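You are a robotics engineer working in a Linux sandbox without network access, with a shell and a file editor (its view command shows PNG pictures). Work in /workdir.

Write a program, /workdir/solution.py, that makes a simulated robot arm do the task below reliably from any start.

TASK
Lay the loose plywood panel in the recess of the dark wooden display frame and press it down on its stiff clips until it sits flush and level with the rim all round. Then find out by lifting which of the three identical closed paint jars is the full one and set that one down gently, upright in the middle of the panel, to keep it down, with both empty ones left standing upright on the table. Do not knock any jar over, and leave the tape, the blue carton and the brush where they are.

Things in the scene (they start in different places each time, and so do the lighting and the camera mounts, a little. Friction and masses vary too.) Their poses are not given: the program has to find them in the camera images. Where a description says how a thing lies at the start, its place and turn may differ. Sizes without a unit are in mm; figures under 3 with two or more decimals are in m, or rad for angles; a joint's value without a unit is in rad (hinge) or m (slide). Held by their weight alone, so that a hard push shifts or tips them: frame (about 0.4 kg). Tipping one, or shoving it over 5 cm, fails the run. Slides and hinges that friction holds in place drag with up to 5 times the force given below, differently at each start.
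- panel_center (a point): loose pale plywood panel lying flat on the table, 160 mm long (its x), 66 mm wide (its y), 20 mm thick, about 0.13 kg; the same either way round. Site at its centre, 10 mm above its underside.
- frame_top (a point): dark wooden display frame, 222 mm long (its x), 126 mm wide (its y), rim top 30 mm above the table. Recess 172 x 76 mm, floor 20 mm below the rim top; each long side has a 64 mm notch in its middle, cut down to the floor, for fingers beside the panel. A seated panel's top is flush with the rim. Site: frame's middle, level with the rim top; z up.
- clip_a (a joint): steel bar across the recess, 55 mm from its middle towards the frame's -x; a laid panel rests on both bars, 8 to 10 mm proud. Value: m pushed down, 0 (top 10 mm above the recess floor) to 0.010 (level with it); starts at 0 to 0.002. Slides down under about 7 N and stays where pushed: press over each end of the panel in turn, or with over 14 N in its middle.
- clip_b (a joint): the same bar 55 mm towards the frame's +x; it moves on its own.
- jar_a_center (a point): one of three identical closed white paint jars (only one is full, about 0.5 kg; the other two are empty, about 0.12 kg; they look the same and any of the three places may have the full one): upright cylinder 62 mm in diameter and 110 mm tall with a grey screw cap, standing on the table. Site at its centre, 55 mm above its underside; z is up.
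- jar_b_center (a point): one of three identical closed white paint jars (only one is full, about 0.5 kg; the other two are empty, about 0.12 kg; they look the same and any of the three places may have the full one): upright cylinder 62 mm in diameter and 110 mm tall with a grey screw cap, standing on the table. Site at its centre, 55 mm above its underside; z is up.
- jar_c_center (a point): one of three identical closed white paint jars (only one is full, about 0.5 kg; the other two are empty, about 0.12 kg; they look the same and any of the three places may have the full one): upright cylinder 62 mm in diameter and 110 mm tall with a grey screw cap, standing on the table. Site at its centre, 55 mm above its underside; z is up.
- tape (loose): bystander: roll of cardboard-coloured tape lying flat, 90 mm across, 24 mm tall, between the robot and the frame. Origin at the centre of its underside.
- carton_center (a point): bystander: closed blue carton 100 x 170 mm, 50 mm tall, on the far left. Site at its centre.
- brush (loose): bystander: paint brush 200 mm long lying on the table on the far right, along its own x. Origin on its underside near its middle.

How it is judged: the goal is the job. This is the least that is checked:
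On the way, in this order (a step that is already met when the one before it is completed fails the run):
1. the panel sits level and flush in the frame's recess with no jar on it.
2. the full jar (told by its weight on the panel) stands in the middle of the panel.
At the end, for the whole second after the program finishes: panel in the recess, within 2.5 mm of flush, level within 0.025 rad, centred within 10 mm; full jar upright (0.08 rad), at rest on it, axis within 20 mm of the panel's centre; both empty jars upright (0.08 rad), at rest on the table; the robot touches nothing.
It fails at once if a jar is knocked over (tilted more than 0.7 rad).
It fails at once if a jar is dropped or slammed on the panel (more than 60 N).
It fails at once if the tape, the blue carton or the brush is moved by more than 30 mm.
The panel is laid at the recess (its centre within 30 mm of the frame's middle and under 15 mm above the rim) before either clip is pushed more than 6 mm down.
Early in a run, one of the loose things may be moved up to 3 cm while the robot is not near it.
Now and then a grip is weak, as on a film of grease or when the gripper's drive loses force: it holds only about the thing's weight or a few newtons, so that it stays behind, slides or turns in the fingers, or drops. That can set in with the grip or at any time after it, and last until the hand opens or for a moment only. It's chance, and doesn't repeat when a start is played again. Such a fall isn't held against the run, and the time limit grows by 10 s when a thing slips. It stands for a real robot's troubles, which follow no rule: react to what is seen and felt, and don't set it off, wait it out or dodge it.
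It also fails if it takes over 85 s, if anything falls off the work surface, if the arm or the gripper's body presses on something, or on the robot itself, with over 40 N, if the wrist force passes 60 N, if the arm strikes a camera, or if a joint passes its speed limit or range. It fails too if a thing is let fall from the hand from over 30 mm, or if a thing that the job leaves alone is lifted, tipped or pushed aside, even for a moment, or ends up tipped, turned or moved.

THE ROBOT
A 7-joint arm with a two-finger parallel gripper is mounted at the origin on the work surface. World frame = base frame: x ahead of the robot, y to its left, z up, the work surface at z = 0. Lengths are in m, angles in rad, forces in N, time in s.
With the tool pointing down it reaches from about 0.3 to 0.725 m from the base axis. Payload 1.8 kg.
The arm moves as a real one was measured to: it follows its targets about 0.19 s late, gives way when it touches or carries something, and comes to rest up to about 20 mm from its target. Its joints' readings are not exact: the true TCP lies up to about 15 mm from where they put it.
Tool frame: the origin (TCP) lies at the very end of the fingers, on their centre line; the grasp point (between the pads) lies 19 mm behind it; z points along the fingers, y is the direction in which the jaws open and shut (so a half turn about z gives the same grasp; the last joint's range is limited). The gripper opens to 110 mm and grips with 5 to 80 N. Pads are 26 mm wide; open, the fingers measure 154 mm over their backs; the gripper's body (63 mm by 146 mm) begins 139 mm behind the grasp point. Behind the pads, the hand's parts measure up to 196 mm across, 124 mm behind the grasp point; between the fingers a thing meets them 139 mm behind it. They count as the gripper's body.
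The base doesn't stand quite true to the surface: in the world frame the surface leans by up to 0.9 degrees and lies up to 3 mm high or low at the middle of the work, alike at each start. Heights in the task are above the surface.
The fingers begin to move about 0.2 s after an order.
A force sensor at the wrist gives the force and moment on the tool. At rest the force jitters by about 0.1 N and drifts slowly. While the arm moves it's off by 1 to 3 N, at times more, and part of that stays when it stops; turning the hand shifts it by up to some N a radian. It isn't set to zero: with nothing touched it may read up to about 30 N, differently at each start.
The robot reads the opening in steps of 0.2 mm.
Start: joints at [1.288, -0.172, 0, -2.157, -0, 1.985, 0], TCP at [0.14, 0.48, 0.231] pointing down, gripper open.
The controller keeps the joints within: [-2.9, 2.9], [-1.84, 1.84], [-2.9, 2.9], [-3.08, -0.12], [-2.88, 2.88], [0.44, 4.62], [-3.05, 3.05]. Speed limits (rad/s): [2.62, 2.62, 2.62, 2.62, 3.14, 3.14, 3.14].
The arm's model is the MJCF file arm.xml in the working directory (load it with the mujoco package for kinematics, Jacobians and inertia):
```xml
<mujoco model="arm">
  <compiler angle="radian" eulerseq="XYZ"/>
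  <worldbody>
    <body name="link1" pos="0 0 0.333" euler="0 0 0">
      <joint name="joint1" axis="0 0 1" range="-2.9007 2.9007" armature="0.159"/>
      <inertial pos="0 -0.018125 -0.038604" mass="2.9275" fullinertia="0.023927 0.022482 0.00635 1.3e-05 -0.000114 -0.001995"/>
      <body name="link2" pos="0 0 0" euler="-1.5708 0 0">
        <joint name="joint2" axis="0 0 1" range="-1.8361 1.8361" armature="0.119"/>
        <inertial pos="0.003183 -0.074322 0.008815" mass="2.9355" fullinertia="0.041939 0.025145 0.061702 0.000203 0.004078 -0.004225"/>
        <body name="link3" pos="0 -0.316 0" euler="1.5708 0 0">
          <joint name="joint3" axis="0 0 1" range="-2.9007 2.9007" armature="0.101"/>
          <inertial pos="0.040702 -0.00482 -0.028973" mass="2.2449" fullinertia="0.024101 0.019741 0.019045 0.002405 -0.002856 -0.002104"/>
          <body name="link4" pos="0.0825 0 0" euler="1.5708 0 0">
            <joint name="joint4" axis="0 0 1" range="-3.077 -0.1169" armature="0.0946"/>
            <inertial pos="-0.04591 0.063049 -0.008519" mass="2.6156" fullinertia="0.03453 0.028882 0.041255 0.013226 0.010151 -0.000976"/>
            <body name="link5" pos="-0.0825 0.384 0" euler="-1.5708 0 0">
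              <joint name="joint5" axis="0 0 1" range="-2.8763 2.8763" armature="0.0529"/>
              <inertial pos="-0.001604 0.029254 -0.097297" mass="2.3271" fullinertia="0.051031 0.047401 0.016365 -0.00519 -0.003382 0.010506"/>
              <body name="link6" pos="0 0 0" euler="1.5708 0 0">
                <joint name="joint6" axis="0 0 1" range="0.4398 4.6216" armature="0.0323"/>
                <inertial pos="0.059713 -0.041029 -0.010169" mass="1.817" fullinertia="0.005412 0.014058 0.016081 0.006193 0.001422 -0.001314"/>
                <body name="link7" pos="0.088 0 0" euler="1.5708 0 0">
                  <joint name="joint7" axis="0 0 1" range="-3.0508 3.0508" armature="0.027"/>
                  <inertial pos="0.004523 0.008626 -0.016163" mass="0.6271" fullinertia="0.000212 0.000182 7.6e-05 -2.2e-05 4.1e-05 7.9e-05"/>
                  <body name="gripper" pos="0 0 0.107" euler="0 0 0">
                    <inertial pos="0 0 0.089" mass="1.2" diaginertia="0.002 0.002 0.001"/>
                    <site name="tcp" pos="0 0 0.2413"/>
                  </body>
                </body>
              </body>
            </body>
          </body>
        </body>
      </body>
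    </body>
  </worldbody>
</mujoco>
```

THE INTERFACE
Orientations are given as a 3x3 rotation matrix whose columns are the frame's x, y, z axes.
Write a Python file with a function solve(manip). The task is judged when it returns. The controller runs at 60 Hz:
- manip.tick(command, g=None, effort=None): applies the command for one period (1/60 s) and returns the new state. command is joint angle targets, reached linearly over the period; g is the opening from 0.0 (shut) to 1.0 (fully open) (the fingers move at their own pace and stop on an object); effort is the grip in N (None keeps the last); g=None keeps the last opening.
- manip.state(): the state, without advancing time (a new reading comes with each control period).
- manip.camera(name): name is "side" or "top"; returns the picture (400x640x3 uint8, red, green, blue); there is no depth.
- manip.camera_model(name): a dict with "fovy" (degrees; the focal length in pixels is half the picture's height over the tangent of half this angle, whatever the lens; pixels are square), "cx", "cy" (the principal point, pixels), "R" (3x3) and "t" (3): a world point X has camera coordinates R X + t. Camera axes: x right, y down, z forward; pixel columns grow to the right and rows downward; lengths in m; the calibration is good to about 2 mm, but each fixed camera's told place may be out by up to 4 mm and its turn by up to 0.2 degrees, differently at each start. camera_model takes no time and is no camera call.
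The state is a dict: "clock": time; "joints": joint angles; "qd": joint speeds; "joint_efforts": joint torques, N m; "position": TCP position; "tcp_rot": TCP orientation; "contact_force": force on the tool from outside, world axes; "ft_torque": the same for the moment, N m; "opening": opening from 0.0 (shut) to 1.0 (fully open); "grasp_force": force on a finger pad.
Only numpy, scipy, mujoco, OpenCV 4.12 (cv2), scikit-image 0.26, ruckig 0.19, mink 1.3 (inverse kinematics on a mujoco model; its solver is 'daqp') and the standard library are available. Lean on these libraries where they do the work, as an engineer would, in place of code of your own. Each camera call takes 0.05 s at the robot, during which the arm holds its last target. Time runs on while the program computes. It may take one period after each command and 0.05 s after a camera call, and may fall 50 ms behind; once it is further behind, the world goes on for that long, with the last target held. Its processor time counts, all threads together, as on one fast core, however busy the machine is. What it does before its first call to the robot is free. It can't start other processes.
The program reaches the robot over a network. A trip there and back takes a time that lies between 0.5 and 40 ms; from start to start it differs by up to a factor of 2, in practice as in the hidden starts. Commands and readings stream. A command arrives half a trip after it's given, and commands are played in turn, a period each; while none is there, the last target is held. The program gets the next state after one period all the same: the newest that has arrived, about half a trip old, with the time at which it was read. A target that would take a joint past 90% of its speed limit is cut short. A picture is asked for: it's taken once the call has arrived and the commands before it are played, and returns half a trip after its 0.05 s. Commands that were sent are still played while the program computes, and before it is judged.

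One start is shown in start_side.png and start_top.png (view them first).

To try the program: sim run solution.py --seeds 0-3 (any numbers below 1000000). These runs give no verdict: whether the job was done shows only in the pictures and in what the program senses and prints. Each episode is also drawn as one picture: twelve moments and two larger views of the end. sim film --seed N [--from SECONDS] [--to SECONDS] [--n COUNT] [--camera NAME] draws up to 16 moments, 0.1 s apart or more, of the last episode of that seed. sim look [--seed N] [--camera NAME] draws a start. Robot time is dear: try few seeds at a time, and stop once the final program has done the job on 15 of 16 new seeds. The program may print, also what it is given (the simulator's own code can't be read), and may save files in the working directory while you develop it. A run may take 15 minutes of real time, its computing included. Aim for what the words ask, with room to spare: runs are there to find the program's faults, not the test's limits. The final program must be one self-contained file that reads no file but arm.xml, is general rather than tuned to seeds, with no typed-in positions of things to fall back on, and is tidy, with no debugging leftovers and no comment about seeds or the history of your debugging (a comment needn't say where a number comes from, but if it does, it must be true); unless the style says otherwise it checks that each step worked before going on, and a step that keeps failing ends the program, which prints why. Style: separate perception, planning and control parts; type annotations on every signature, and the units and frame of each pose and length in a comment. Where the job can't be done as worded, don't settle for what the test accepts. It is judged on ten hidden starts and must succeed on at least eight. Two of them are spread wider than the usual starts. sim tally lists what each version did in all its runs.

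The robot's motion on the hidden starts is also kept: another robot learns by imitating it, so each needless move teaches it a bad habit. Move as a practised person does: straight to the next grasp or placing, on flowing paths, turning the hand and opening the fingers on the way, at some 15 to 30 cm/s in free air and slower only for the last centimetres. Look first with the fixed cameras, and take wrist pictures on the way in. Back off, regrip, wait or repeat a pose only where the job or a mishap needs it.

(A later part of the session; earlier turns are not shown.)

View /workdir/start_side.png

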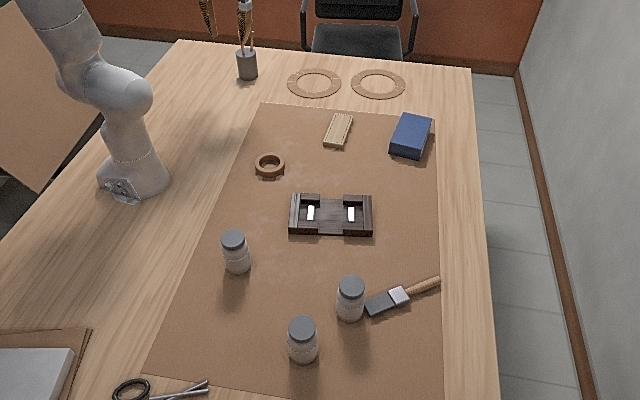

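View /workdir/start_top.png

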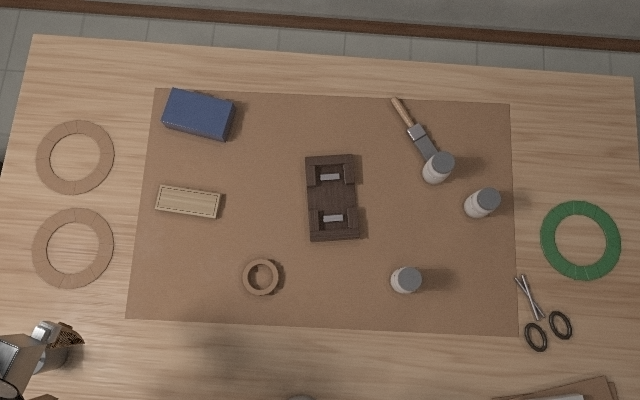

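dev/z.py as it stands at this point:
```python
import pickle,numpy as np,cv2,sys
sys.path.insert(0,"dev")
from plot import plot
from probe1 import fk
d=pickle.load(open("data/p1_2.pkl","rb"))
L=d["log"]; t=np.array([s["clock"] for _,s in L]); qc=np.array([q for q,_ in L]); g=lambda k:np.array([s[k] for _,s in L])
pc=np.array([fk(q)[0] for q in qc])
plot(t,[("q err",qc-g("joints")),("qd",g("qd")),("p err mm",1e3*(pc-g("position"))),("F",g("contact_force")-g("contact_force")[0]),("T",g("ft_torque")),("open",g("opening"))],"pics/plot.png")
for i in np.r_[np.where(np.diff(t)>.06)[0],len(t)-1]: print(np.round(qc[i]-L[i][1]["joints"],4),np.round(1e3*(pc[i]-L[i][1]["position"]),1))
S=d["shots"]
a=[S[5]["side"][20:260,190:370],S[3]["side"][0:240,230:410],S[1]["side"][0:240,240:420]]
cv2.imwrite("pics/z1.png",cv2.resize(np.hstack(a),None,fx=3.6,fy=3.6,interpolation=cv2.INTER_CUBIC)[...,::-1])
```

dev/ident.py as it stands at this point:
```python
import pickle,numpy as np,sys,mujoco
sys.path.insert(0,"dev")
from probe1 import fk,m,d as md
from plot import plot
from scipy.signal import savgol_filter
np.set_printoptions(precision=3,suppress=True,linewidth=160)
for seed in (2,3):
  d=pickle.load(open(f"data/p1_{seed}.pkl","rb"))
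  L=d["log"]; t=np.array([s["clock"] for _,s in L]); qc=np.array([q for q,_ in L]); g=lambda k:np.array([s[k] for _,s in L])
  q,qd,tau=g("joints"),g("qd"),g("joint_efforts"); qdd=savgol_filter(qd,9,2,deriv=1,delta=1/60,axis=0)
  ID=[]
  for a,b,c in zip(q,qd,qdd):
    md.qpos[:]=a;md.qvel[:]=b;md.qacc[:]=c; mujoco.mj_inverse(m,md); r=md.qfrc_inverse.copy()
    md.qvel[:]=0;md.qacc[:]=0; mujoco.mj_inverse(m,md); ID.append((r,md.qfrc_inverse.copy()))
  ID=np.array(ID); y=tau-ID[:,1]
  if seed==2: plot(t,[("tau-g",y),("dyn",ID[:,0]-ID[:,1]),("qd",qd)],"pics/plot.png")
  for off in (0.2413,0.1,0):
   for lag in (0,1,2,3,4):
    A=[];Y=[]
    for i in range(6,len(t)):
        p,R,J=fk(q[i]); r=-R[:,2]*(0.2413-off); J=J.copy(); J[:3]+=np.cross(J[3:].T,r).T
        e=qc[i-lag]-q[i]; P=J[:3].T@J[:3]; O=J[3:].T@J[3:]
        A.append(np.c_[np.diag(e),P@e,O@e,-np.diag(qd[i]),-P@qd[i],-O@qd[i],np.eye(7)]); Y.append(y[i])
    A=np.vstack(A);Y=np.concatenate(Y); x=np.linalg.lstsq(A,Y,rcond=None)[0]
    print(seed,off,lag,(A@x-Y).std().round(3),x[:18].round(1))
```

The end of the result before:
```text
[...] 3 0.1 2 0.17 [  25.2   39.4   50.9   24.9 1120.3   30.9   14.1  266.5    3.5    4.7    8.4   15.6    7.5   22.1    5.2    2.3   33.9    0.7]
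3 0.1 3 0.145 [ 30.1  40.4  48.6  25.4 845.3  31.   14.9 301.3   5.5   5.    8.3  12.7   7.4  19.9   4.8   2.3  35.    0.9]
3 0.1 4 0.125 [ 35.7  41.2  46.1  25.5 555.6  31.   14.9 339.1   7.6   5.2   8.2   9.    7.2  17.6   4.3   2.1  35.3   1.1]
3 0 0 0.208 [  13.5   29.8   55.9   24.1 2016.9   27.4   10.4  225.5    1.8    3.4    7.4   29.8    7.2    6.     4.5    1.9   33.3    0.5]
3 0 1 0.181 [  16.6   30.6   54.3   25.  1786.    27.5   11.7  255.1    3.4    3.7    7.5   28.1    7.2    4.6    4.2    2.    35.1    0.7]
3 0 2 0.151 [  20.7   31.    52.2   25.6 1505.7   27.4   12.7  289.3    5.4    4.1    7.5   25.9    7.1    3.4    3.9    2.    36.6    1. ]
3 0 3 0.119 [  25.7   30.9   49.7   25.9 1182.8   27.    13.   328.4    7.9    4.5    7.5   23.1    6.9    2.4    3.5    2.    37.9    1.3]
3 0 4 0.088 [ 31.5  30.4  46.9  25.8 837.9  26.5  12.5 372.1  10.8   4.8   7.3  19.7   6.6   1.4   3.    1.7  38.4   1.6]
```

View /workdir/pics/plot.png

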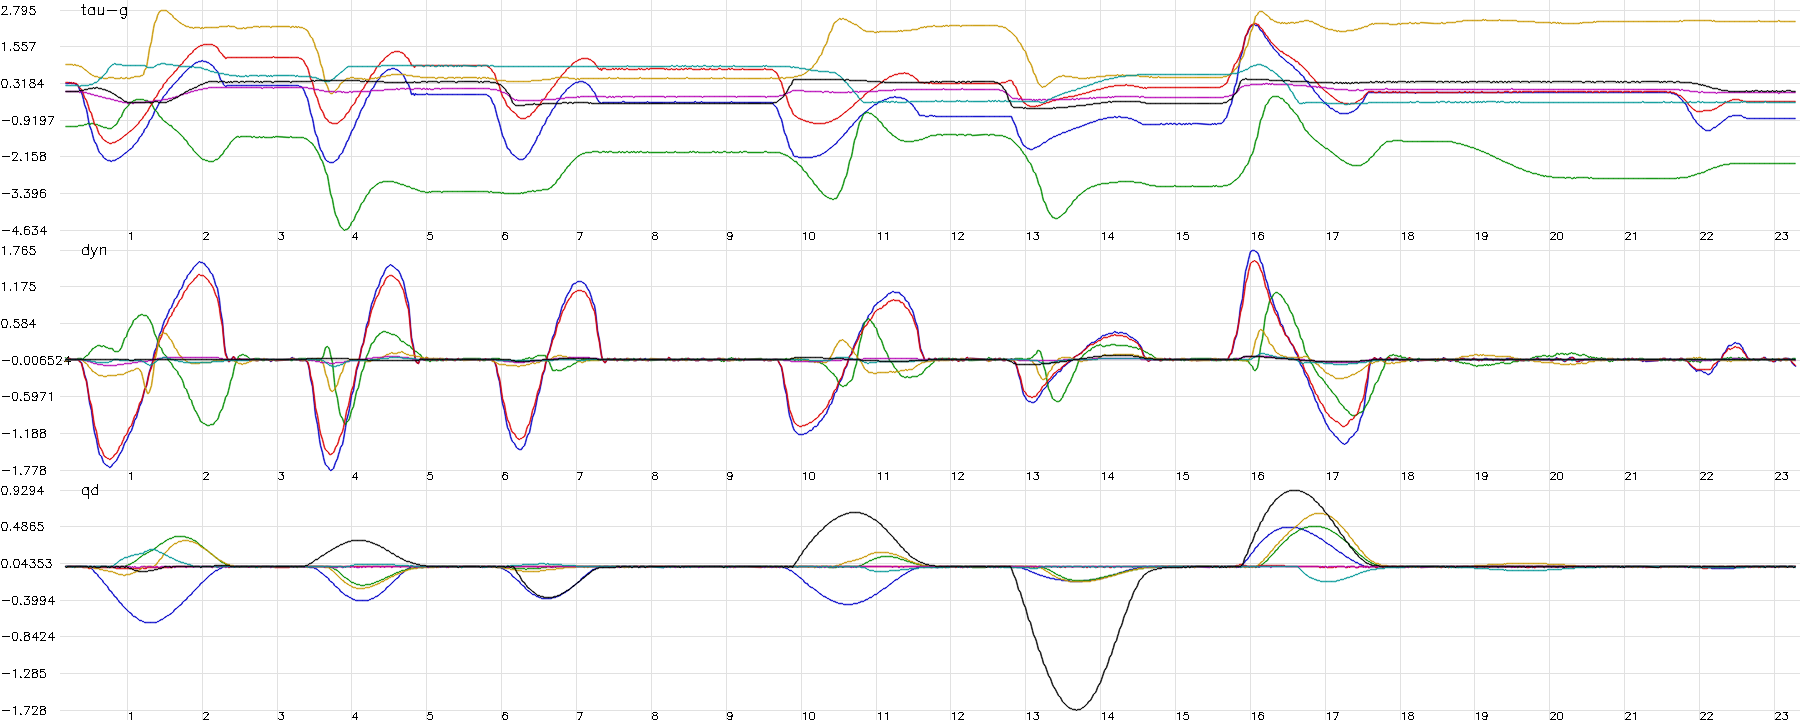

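```bash
cd /workdir; sed -i 's/for off in (0.2413,0.1,0)/for off in (0,)/; s/for lag in (0,1,2,3,4)/for lag in (4,5,6,7,8)/; s/range(6,len/range(9,len/; s/x\[:18\]/x/' dev/ident.py
cat >> dev/ident.py <<'E'
  fr=tau-ID[:,0]
  for j in range(7):
    mv=abs(qd[:,j])>.02
    if mv.sum()<10: print(j,"stuck",fr[:,j].min(),fr[:,j].max()); continue
    A=np.c_[np.sign(qd[mv,j]),qd[mv,j],np.ones(mv.sum()),ID[mv,1,j]]; x=np.linalg.lstsq(A,fr[mv,j],rcond=None)[0]; print(j,x,(A@x-fr[mv,j]).std())
E
python dev/ident.py
```

```text
2 0 4 0.119 [ 25.5  30.9  50.2  25.9 730.2  27.   13.  328.    7.9   4.5   7.4  22.7   6.9  -1.7   3.5   2.   37.8   1.3  -0.1  -0.7   0.    0.1   0.    0.1   0. ]
2 0 5 0.088 [ 31.3  30.4  47.4  25.8 574.3  26.6  12.5 371.8  10.7   4.8   7.3  19.4   6.6  -1.1   3.1   1.7  38.4   1.6  -0.1  -0.5   0.   -0.1   0.   -0.    0. ]
2 0 6 0.067 [ 37.5  29.7  44.7  25.1 411.5  26.1  11.1 418.2  13.5   5.    7.2  15.5   6.1  -0.4   2.6   1.4  37.9   1.8  -0.1  -0.2   0.   -0.3   0.   -0.1   0. ]
2 0 7 0.073 [ 43.1  29.2  42.4  23.9 265.2  26.    9.1 463.6  15.8   4.9   7.1  10.9   5.5   0.    2.2   1.   35.8   1.8  -0.   -0.    0.1  -0.4   0.   -0.1   0. ]
2 0 8 0.104 [ 47.2  29.1  40.9  22.2 156.1  26.1   7.1 503.2  17.2   4.5   7.    5.8   4.8  -0.2   1.8   0.6  31.9   1.6  -0.    0.2   0.1  -0.6   0.   -0.2   0. ]
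0 [ 0.824 -0.207 -0.149  0.   ] 0.2424515937984145
1 [ 1.093  0.077 -1.162  0.036] 0.07144239360800154
2 stuck -0.625338214900958 1.2433300683547823
3 [ 0.843  0.102 -3.682  0.209] 0.028543849213587293
4 stuck -0.3059033534799582 0.26873248947918016
5 [ 0.616  0.102 -0.524  0.315] 0.0181370960881714
6 [ 0.364  0.051 -0.002 12.974] 0.022136948885193224
3 0 4 0.088 [ 31.4  30.4  47.2  25.8 847.9  26.6  12.5 372.   10.7   4.8   7.3  19.7   6.6   1.5   3.1   1.7  38.4   1.6  -0.1  -0.5   0.   -0.1   0.   -0.    0. ]
3 0 5 0.067 [ 37.5  29.7  44.4  25.1 514.6  26.1  11.1 418.4  13.5   5.    7.2  15.6   6.1   0.5   2.6   1.4  37.9   1.8  -0.1  -0.2   0.1  -0.3   0.   -0.1   0. ]
3 0 6 0.073 [ 43.2  29.2  42.2  23.9 236.6  25.9   9.1 463.7  15.7   4.9   7.1  10.9   5.5  -0.6   2.2   1.   35.8   1.8  -0.   -0.    0.1  -0.4   0.   -0.1   0. ]
3 0 7 0.104 [ 47.4  29.1  40.7  22.2  49.1  26.1   7.1 503.2  17.2   4.5   7.    5.6   4.8  -1.9   1.8   0.6  31.9   1.6  -0.    0.2   0.1  -0.6   0.   -0.2   0. ]
3 0 8 0.143 [ 49.4  29.4  40.   20.3 -36.4  26.6   5.5 532.8  17.6   3.8   6.9   0.1   4.1  -3.3   1.4   0.4  26.    1.4   0.    0.3   0.1  -0.6   0.   -0.2   0. ]
0 [ 0.82  -0.196 -0.149  0.   ] 0.24391633037470078
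1 [ 1.091  0.085 -1.162  0.036] 0.07021316024055693
2 stuck -0.6327015365637567 1.2474704823608438
3 [ 0.844  0.099 -3.689  0.209] 0.029090222714509287
4 stuck -0.2993524226083127 0.2629008111507488
5 [ 0.617  0.1   -0.504  0.308] 0.018179788366109673
6 [ 0.364  0.05  -0.003 13.653] 0.02272560549866749
```

```bash
cd /workdir; cat > dev/z.py <<'E'
import pickle,numpy as np,cv2
rows=[]
for s,c in((0,"top"),(16,"top"),(16,"side"),(20,"side")):
    im=pickle.load(open(f"data/s_{s}.pkl","rb"))[c].astype(np.float32)
    L=np.log(cv2.GaussianBlur(im,(0,0),.7)+8)
    f=[(L[...,1]-3.8)*170,(L[...,0]-L[...,2]+.1)*300,(L[...,1]-L[...,0]+.3)*700]
    rows.append(np.hstack(f))
cv2.imwrite("pics/z1.png",np.vstack(rows).clip(0,255))
E
python dev/z.py
```

View /workdir/pics/z1.png

```text
[ WARN:0@0.060] global loadsave.cpp:1063 imwrite_ Unsupported depth image for selected encoder is fallbacked to CV_8U.
```

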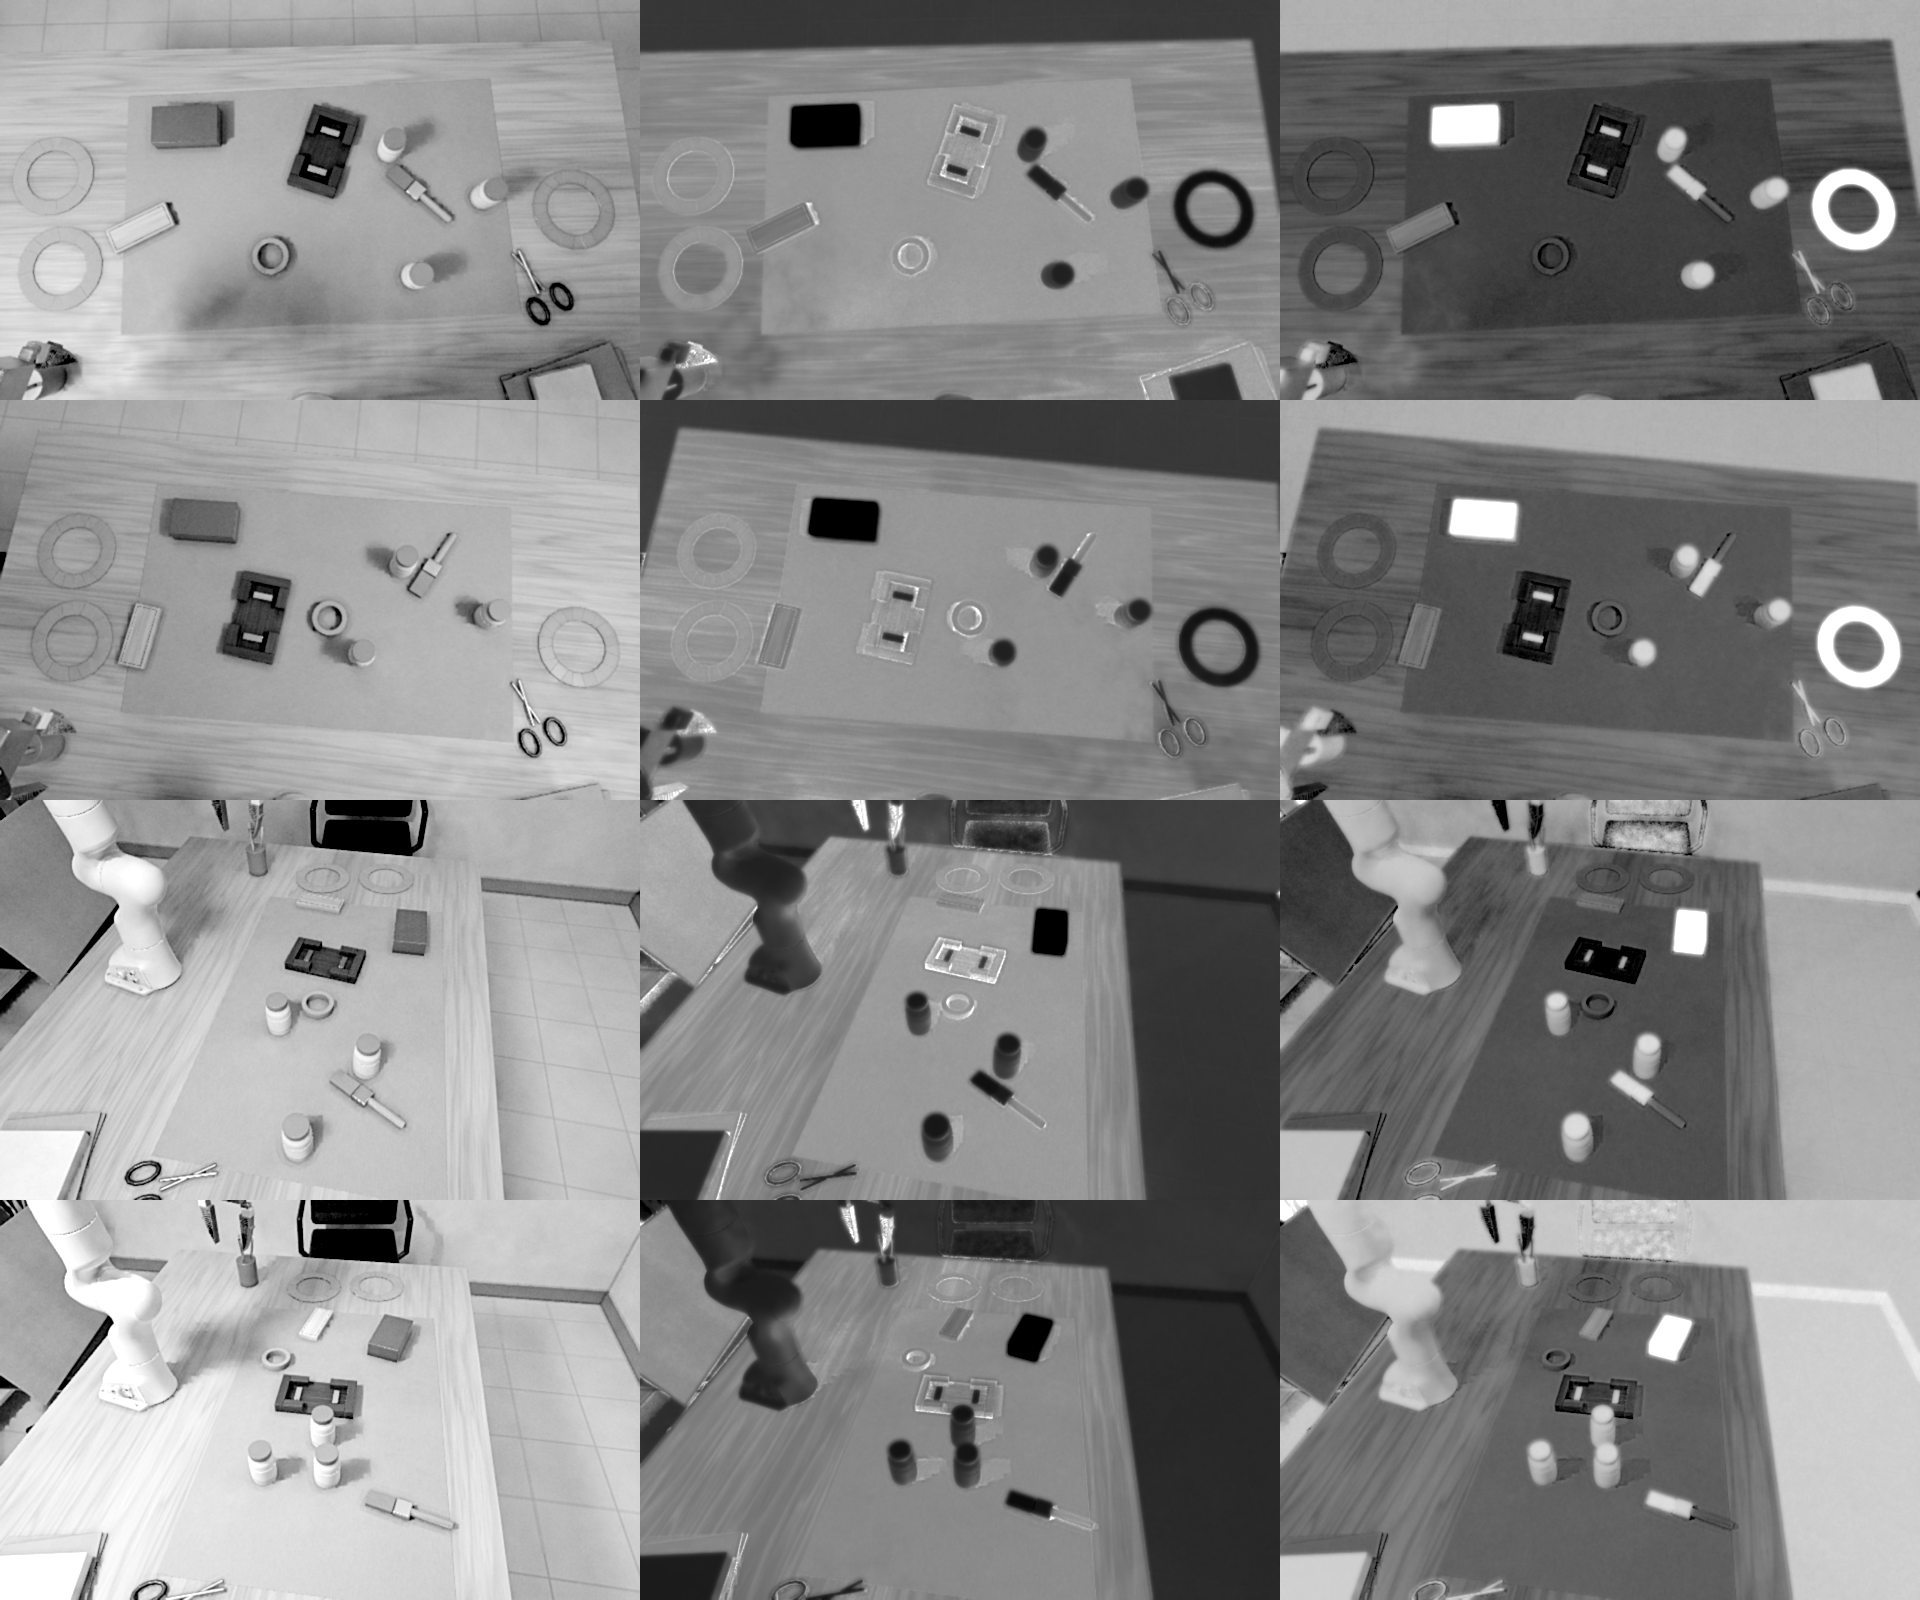

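```bash
cd /workdir; cat > dev/perc.py <<'E'
from __future__ import annotations
import math
from dataclasses import dataclass, field, replace
from typing import Any, Callable, Iterator, Optional, Sequence
import cv2
import numpy as np
from scipy.spatial.transform import Rotation
Array = np.ndarray
cv2.setNumThreads(1)

PANEL = np.array([0.160, 0.066, 0.020])
FRAME = np.array([0.222, 0.126, 0.030])
RECESS = np.array([0.172, 0.076])
FLOOR_Z = 0.010
NOTCH = 0.064
CLIP_X = 0.055
CLIP_Z = 0.019
CLIP = np.array([0.016, 0.050])
JAR_RADIUS = 0.031
JAR_HEIGHT = 0.110
CAP_RADIUS = 0.027
SEARCH_AREA = (0.22, 0.86, -0.62, 0.62)
LUMA, CHROMA = 0, 1

def rot_z(yaw: float) -> Array:
    c, s = math.cos(yaw), math.sin(yaw)
    return np.array([[c, -s, 0.0], [s, c, 0.0], [0.0, 0.0, 1.0]])

@dataclass(frozen=True)
class Camera:
    rot: Array
    shift: Array
    focal: float
    centre: Array
    @staticmethod
    def from_model(model, rows=400):
        return Camera(np.asarray(model["R"]), np.asarray(model["t"]), rows / 2 / math.tan(math.radians(model["fovy"]) / 2), np.array([model["cx"], model["cy"]]))
    @property
    def eye(self): return -self.rot.T @ self.shift
    def project(self, points):
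        local = points @ self.rot.T + self.shift
        return self.focal * local[..., :2] / local[..., 2:] + self.centre
    def nudged(self, error):
        turn = Rotation.from_rotvec(error[3:]).as_matrix()
        return replace(self, rot=turn @ self.rot, shift=turn @ self.shift + error[:3])
    def reframed(self, rot, origin):
        return replace(self, rot=self.rot @ rot, shift=self.rot @ origin + self.shift)

class Picture:
    def __init__(self, camera, rgb):
        self.camera = camera
        self.rgb = rgb.astype(np.float32)
        self.channels = (cv2.cvtColor(self.rgb, cv2.COLOR_RGB2GRAY), self.rgb[..., 0] - self.rgb[..., 2])
    def plan_view(self, height, cell):
        x0, x1, y0, y1 = SEARCH_AREA
        cam = self.camera
        lens = np.array([[cam.focal, 0, cam.centre[0]], [0, cam.focal, cam.centre[1]], [0, 0, 1]])
        warp = lens @ np.c_[cam.rot[:, :2] * cell, cam.rot @ [x0, y0, height] + cam.shift]
        size = (round((x1 - x0) / cell), round((y1 - y0) / cell))
        return cv2.warpPerspective(self.rgb, warp, size, flags=cv2.INTER_LINEAR | cv2.WARP_INVERSE_MAP, borderMode=cv2.BORDER_REPLICATE) + 4.0

def cell_to_xy(index, shape, cell):
    row, col = np.unravel_index(index, shape)
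    return np.array([SEARCH_AREA[0] + col * cell, SEARCH_AREA[2] + row * cell])

def box_mask(x, y, size, cell):
    return np.clip(np.minimum(size[0] / 2 - abs(x), size[1] / 2 - abs(y)) / cell + 0.5, 0, 1)

def best_match(maps, patterns, radius, cell, turns):
    half = round(radius / cell)
    gx, gy = np.meshgrid(*[np.arange(-half, half + 1) * cell] * 2)
    best = (-np.inf, np.zeros(3))
    for yaw in np.arange(turns) * math.pi / turns - math.pi / 2:
        x, y = gx * math.cos(yaw) + gy * math.sin(yaw), gy * math.cos(yaw) - gx * math.sin(yaw)
        score = sum(cv2.filter2D(m, -1, k.astype(np.float32)) for m, k in zip(maps, patterns(x, y)))
        index = int(score.argmax())
        if score.flat[index] > best[0]:
            best = (float(score.flat[index]), np.r_[cell_to_xy(index, score.shape, cell), yaw])
    return best

def contrast(inner, outer):
    ring = outer - inner
    return inner / inner.sum() - ring / ring.sum()

def detect_frame(picture):
    cell = 0.006
    plan = picture.plan_view(CLIP_Z, cell)
    bright = np.log(plan.max(axis=2))
    def patterns(x, y):
        bars = box_mask(abs(x) - CLIP_X, y, CLIP, cell)
        body = box_mask(x, y, FRAME, cell)
        return [contrast(bars, box_mask(x, y, RECESS, cell)) - contrast(body, box_mask(x, y, FRAME + 0.03, cell))]
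    return best_match([bright], patterns, 0.15, cell, 24)

def detect_panel(picture):
    cell = 0.004
    plan = np.log(picture.plan_view(PANEL[2], cell))
    red, green, blue = cv2.split(plan)
    warm = red - blue
    straw = np.where(warm > 0.55 * np.median(warm), green - red, np.median(green - red))
    look = np.clip(green - cv2.blur(green, (41, 41)), -0.2, 0.3) + 5.0 * np.clip(straw - np.median(straw), -0.02, 0.1)
    def patterns(x, y):
        return [contrast(box_mask(x, y, PANEL, cell), box_mask(x, y, PANEL + 0.024, cell))]
    return best_match([look.astype(np.float32)], patterns, 0.11, cell, 30)

def detect_jars(pictures):
    cell = 0.004
    disc = cv2.getStructuringElement(cv2.MORPH_ELLIPSE, (13, 13)).astype(np.float32)
    fills = []
    for picture in pictures:
        for height in (0.005, JAR_HEIGHT / 2, JAR_HEIGHT):
            plan = picture.plan_view(height, cell)
            warm = np.log(plan[..., 0] / plan[..., 2])
            warm /= np.median(warm)
            grey = np.clip((0.85 - warm) / 0.4, 0, 1) * (warm > -0.45)
            fills.append(cv2.filter2D(grey, -1, disc / disc.sum()))
    score = (np.min(fills, axis=0) + np.mean(fills, axis=0)) / 2
    found = []
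    for _ in range(4):
        index = int(score.argmax())
        found.append((float(score.flat[index]), cell_to_xy(index, score.shape, cell)))
        row, col = np.unravel_index(index, score.shape)
        cv2.circle(score, (int(col), int(row)), round(2 * JAR_RADIUS / cell), 0.0, -1)
    return found
E
cat > dev/t1.py <<'E'
import sys,pickle,time; sys.path.insert(0,"dev")
from perc import *
ims=[]
for s in range(24):
    d=pickle.load(open(f"data/s_{s}.pkl","rb"))
    P=[Picture(Camera.from_model(d[c+"_m"]),d[c]) for c in("top","side")]
    t0=time.process_time(); f=detect_frame(P[0]); t1=time.process_time(); p=detect_panel(P[0]); t2=time.process_time(); j=detect_jars(P); t3=time.process_time()
    print(s,"%.2f"%f[0],f[1].round(2),"%.2f"%p[0],p[1].round(2),[(round(a,2),*b.round(2).tolist()) for a,b in j],np.round([t1-t0,t2-t1,t3-t2],3))
    im=d["top"].copy()
    for (sc,x),S in((f,FRAME),(p,PANEL)):
        c=np.array([[1,1,2],[1,-1,2],[-1,-1,2],[-1,1,2]])*S/2@rot_z(x[2]).T+[x[0],x[1],0]
        cv2.polylines(im,[P[0].camera.project(c).round().astype(np.int32)],True,(255,0,0))
    for a,b in j[:3]: cv2.circle(im,P[0].camera.project(np.r_[b,.11]).round().astype(int),3,(255,0,0),-1)
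    ims.append(im[60:330,70:550])
cv2.imwrite("pics/z1.png",np.vstack([np.hstack(ims[4*r:4*r+4]) for r in range(6)])[...,::-1])
E
python dev/t1.py
```

View /workdir/pics/z1.png

```text
0 1.09 [ 0.67 -0.04 -0.39] 0.51 [ 0.48  0.42 -1.15] [(0.96, 0.53, -0.44), (0.94, 0.66, -0.21), (0.93, 0.34, -0.26), (0.3, 0.57, -0.27)] [0.071 0.088 0.021]
1 0.95 [0.5  0.07 0.26] 0.66 [ 0.46  0.39 -0.1 ] [(0.98, 0.66, -0.08), (0.96, 0.4, -0.27), (0.94, 0.48, -0.12), (0.46, 0.44, 0.01)] [0.033 0.078 0.022]
2 0.75 [ 0.6   0.09 -0.26] 0.73 [0.51 0.24 0.31] [(0.95, 0.68, -0.21), (0.92, 0.56, -0.36), (0.9, 0.37, -0.3), (0.44, 0.54, 0.08)] [0.034 0.076 0.02 ]
3 0.88 [0.51 0.03 0.  ] 0.58 [0.56 0.27 1.36] [(0.98, 0.52, -0.29), (0.96, 0.66, -0.16), (0.91, 0.57, -0.4), (0.33, 0.72, -0.18)] [0.033 0.078 0.019]
4 0.75 [ 0.48  0.07 -0.13] 0.62 [ 0.46  0.26 -0.42] [(0.96, 0.48, -0.06), (0.96, 0.57, -0.27), (0.9, 0.52, -0.38), (0.33, 0.66, -0.21)] [0.033 0.076 0.021]
5 1.11 [ 0.62 -0.01 -0.13] 0.50 [0.55 0.28 0.52] [(0.98, 0.48, -0.16), (0.95, 0.49, -0.29), (0.93, 0.46, -0.47), (0.44, 0.22, 0.54)] [0.034 0.075 0.021]
6 0.69 [ 0.54 -0.1   0.26] 0.51 [ 0.55  0.33 -0.52] [(0.86, 0.41, -0.25), (0.83, 0.51, -0.42), (0.83, 0.66, -0.24), (0.36, 0.72, -0.22)] [0.033 0.076 0.018]
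7 1.03 [ 0.56  0.08 -0.13] 0.46 [0.47 0.39 0.73] [(0.99, 0.39, -0.25), (0.97, 0.61, -0.2), (0.95, 0.6, -0.35), (0.33, 0.69, -0.31)] [0.032 0.076 0.02 ]
8 0.85 [0.53 0.05 0.26] 0.78 [ 0.46  0.3  -1.47] [(0.96, 0.53, -0.16), (0.89, 0.4, -0.21), (0.79, 0.42, -0.4), (0.76, 0.56, -0.22)] [0.033 0.075 0.018]
9 0.89 [0.66 0.09 0.13] 0.62 [0.46 0.36 0.73] [(0.76, 0.53, -0.13), (0.74, 0.37, -0.28), (0.71, 0.52, -0.3), (0.36, 0.57, -0.18)] [0.034 0.077 0.02 ]
10 0.70 [ 0.57 -0.04 -0.26] 0.56 [ 0.44  0.23 -0.31] [(0.87, 0.4, -0.26), (0.82, 0.62, -0.29), (0.8, 0.45, -0.35), (0.35, 0.71, -0.24)] [0.033 0.076 0.019]
11 0.97 [ 0.55  0.08 -0.26] 0.63 [ 0.54  0.34 -0.84] [(0.77, 0.46, -0.1), (0.74, 0.44, -0.45), (0.71, 0.36, -0.24), (0.35, 0.69, -0.33)] [0.033 0.073 0.021]
12 0.93 [ 0.47  0.17 -0.26] 0.68 [0.61 0.34 1.05] [(0.97, 0.46, -0.19), (0.96, 0.61, -0.25), (0.94, 0.67, -0.14), (0.46, 0.68, -0.23)] [0.031 0.077 0.022]
13 0.67 [0.57 0.09 0.  ] 0.47 [ 0.52  0.33 -0.1 ] [(0.9, 0.57, -0.12), (0.85, 0.5, -0.18), (0.85, 0.5, -0.34), (0.35, 0.68, -0.29)] [0.037 0.085 0.02 ]
14 0.91 [ 0.54 -0.07  0.26] 0.57 [0.55 0.28 1.05] [(0.99, 0.49, -0.26), (0.99, 0.58, -0.31), (0.98, 0.4, -0.22), (0.3, 0.68, -0.25)] [0.037 0.087 0.02 ]
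15 0.85 [ 0.54 -0.02 -0.26] 0.45 [ 0.48  0.19 -1.15] [(0.99, 0.6, -0.22), (0.97, 0.46, -0.3), (0.97, 0.5, -0.21), (0.34, 0.71, -0.28)] [0.037 0.087 0.02 ]
16 0.78 [ 0.49  0.14 -0.13] 0.43 [ 0.41  0.44 -0.1 ] [(0.99, 0.42, -0.13), (0.93, 0.66, -0.22), (0.88, 0.55, -0.45), (0.65, 0.64, -0.29)] [0.037 0.087 0.02 ]
17 0.40 [ 0.57  0.05 -0.13] 0.67 [0.36 0.28 0.84] [(0.98, 0.66, -0.27), (0.98, 0.46, -0.19), (0.92, 0.45, -0.34), (0.47, 0.6, -0.36)] [0.037 0.084 0.02 ]
18 1.00 [ 0.65 -0.03  0.13] 0.64 [0.4  0.18 1.15] [(0.93, 0.46, -0.13), (0.83, 0.55, -0.17), (0.83, 0.42, -0.26), (0.41, 0.28, -0.56)] [0.037 0.087 0.021]
19 0.79 [ 0.64  0.06 -0.26] 0.57 [0.41 0.32 1.15] [(0.98, 0.5, -0.17), (0.98, 0.46, -0.28), (0.96, 0.56, -0.42), (0.38, 0.66, -0.27)] [0.039 0.086 0.023]
20 1.00 [0.5  0.03 0.  ] 0.71 [0.43 0.37 1.36] [(1.0, 0.54, -0.12), (0.97, 0.56, -0.23), (0.96, 0.41, -0.25), (0.33, 0.7, -0.28)] [0.038 0.085 0.022]
21 0.85 [0.51 0.11 0.13] 0.57 [ 0.55  0.4  -1.26] [(0.91, 0.42, -0.34), (0.89, 0.5, -0.2), (0.85, 0.68, -0.15), (0.58, 0.66, -0.24)] [0.037 0.089 0.023]
22 0.95 [0.6  0.03 0.13] 0.74 [0.46 0.38 1.47] [(0.89, 0.5, -0.39), (0.89, 0.39, -0.19), (0.86, 0.69, -0.07), (0.45, 0.82, 0.29)] [0.038 0.091 0.021]
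23 0.94 [ 0.62  0.   -0.26] 0.82 [ 0.54  0.34 -1.26] [(0.97, 0.38, -0.24), (0.95, 0.54, -0.14), (0.88, 0.5, -0.44), (0.33, 0.66, -0.28)] [0.038 0.089 0.021]
```

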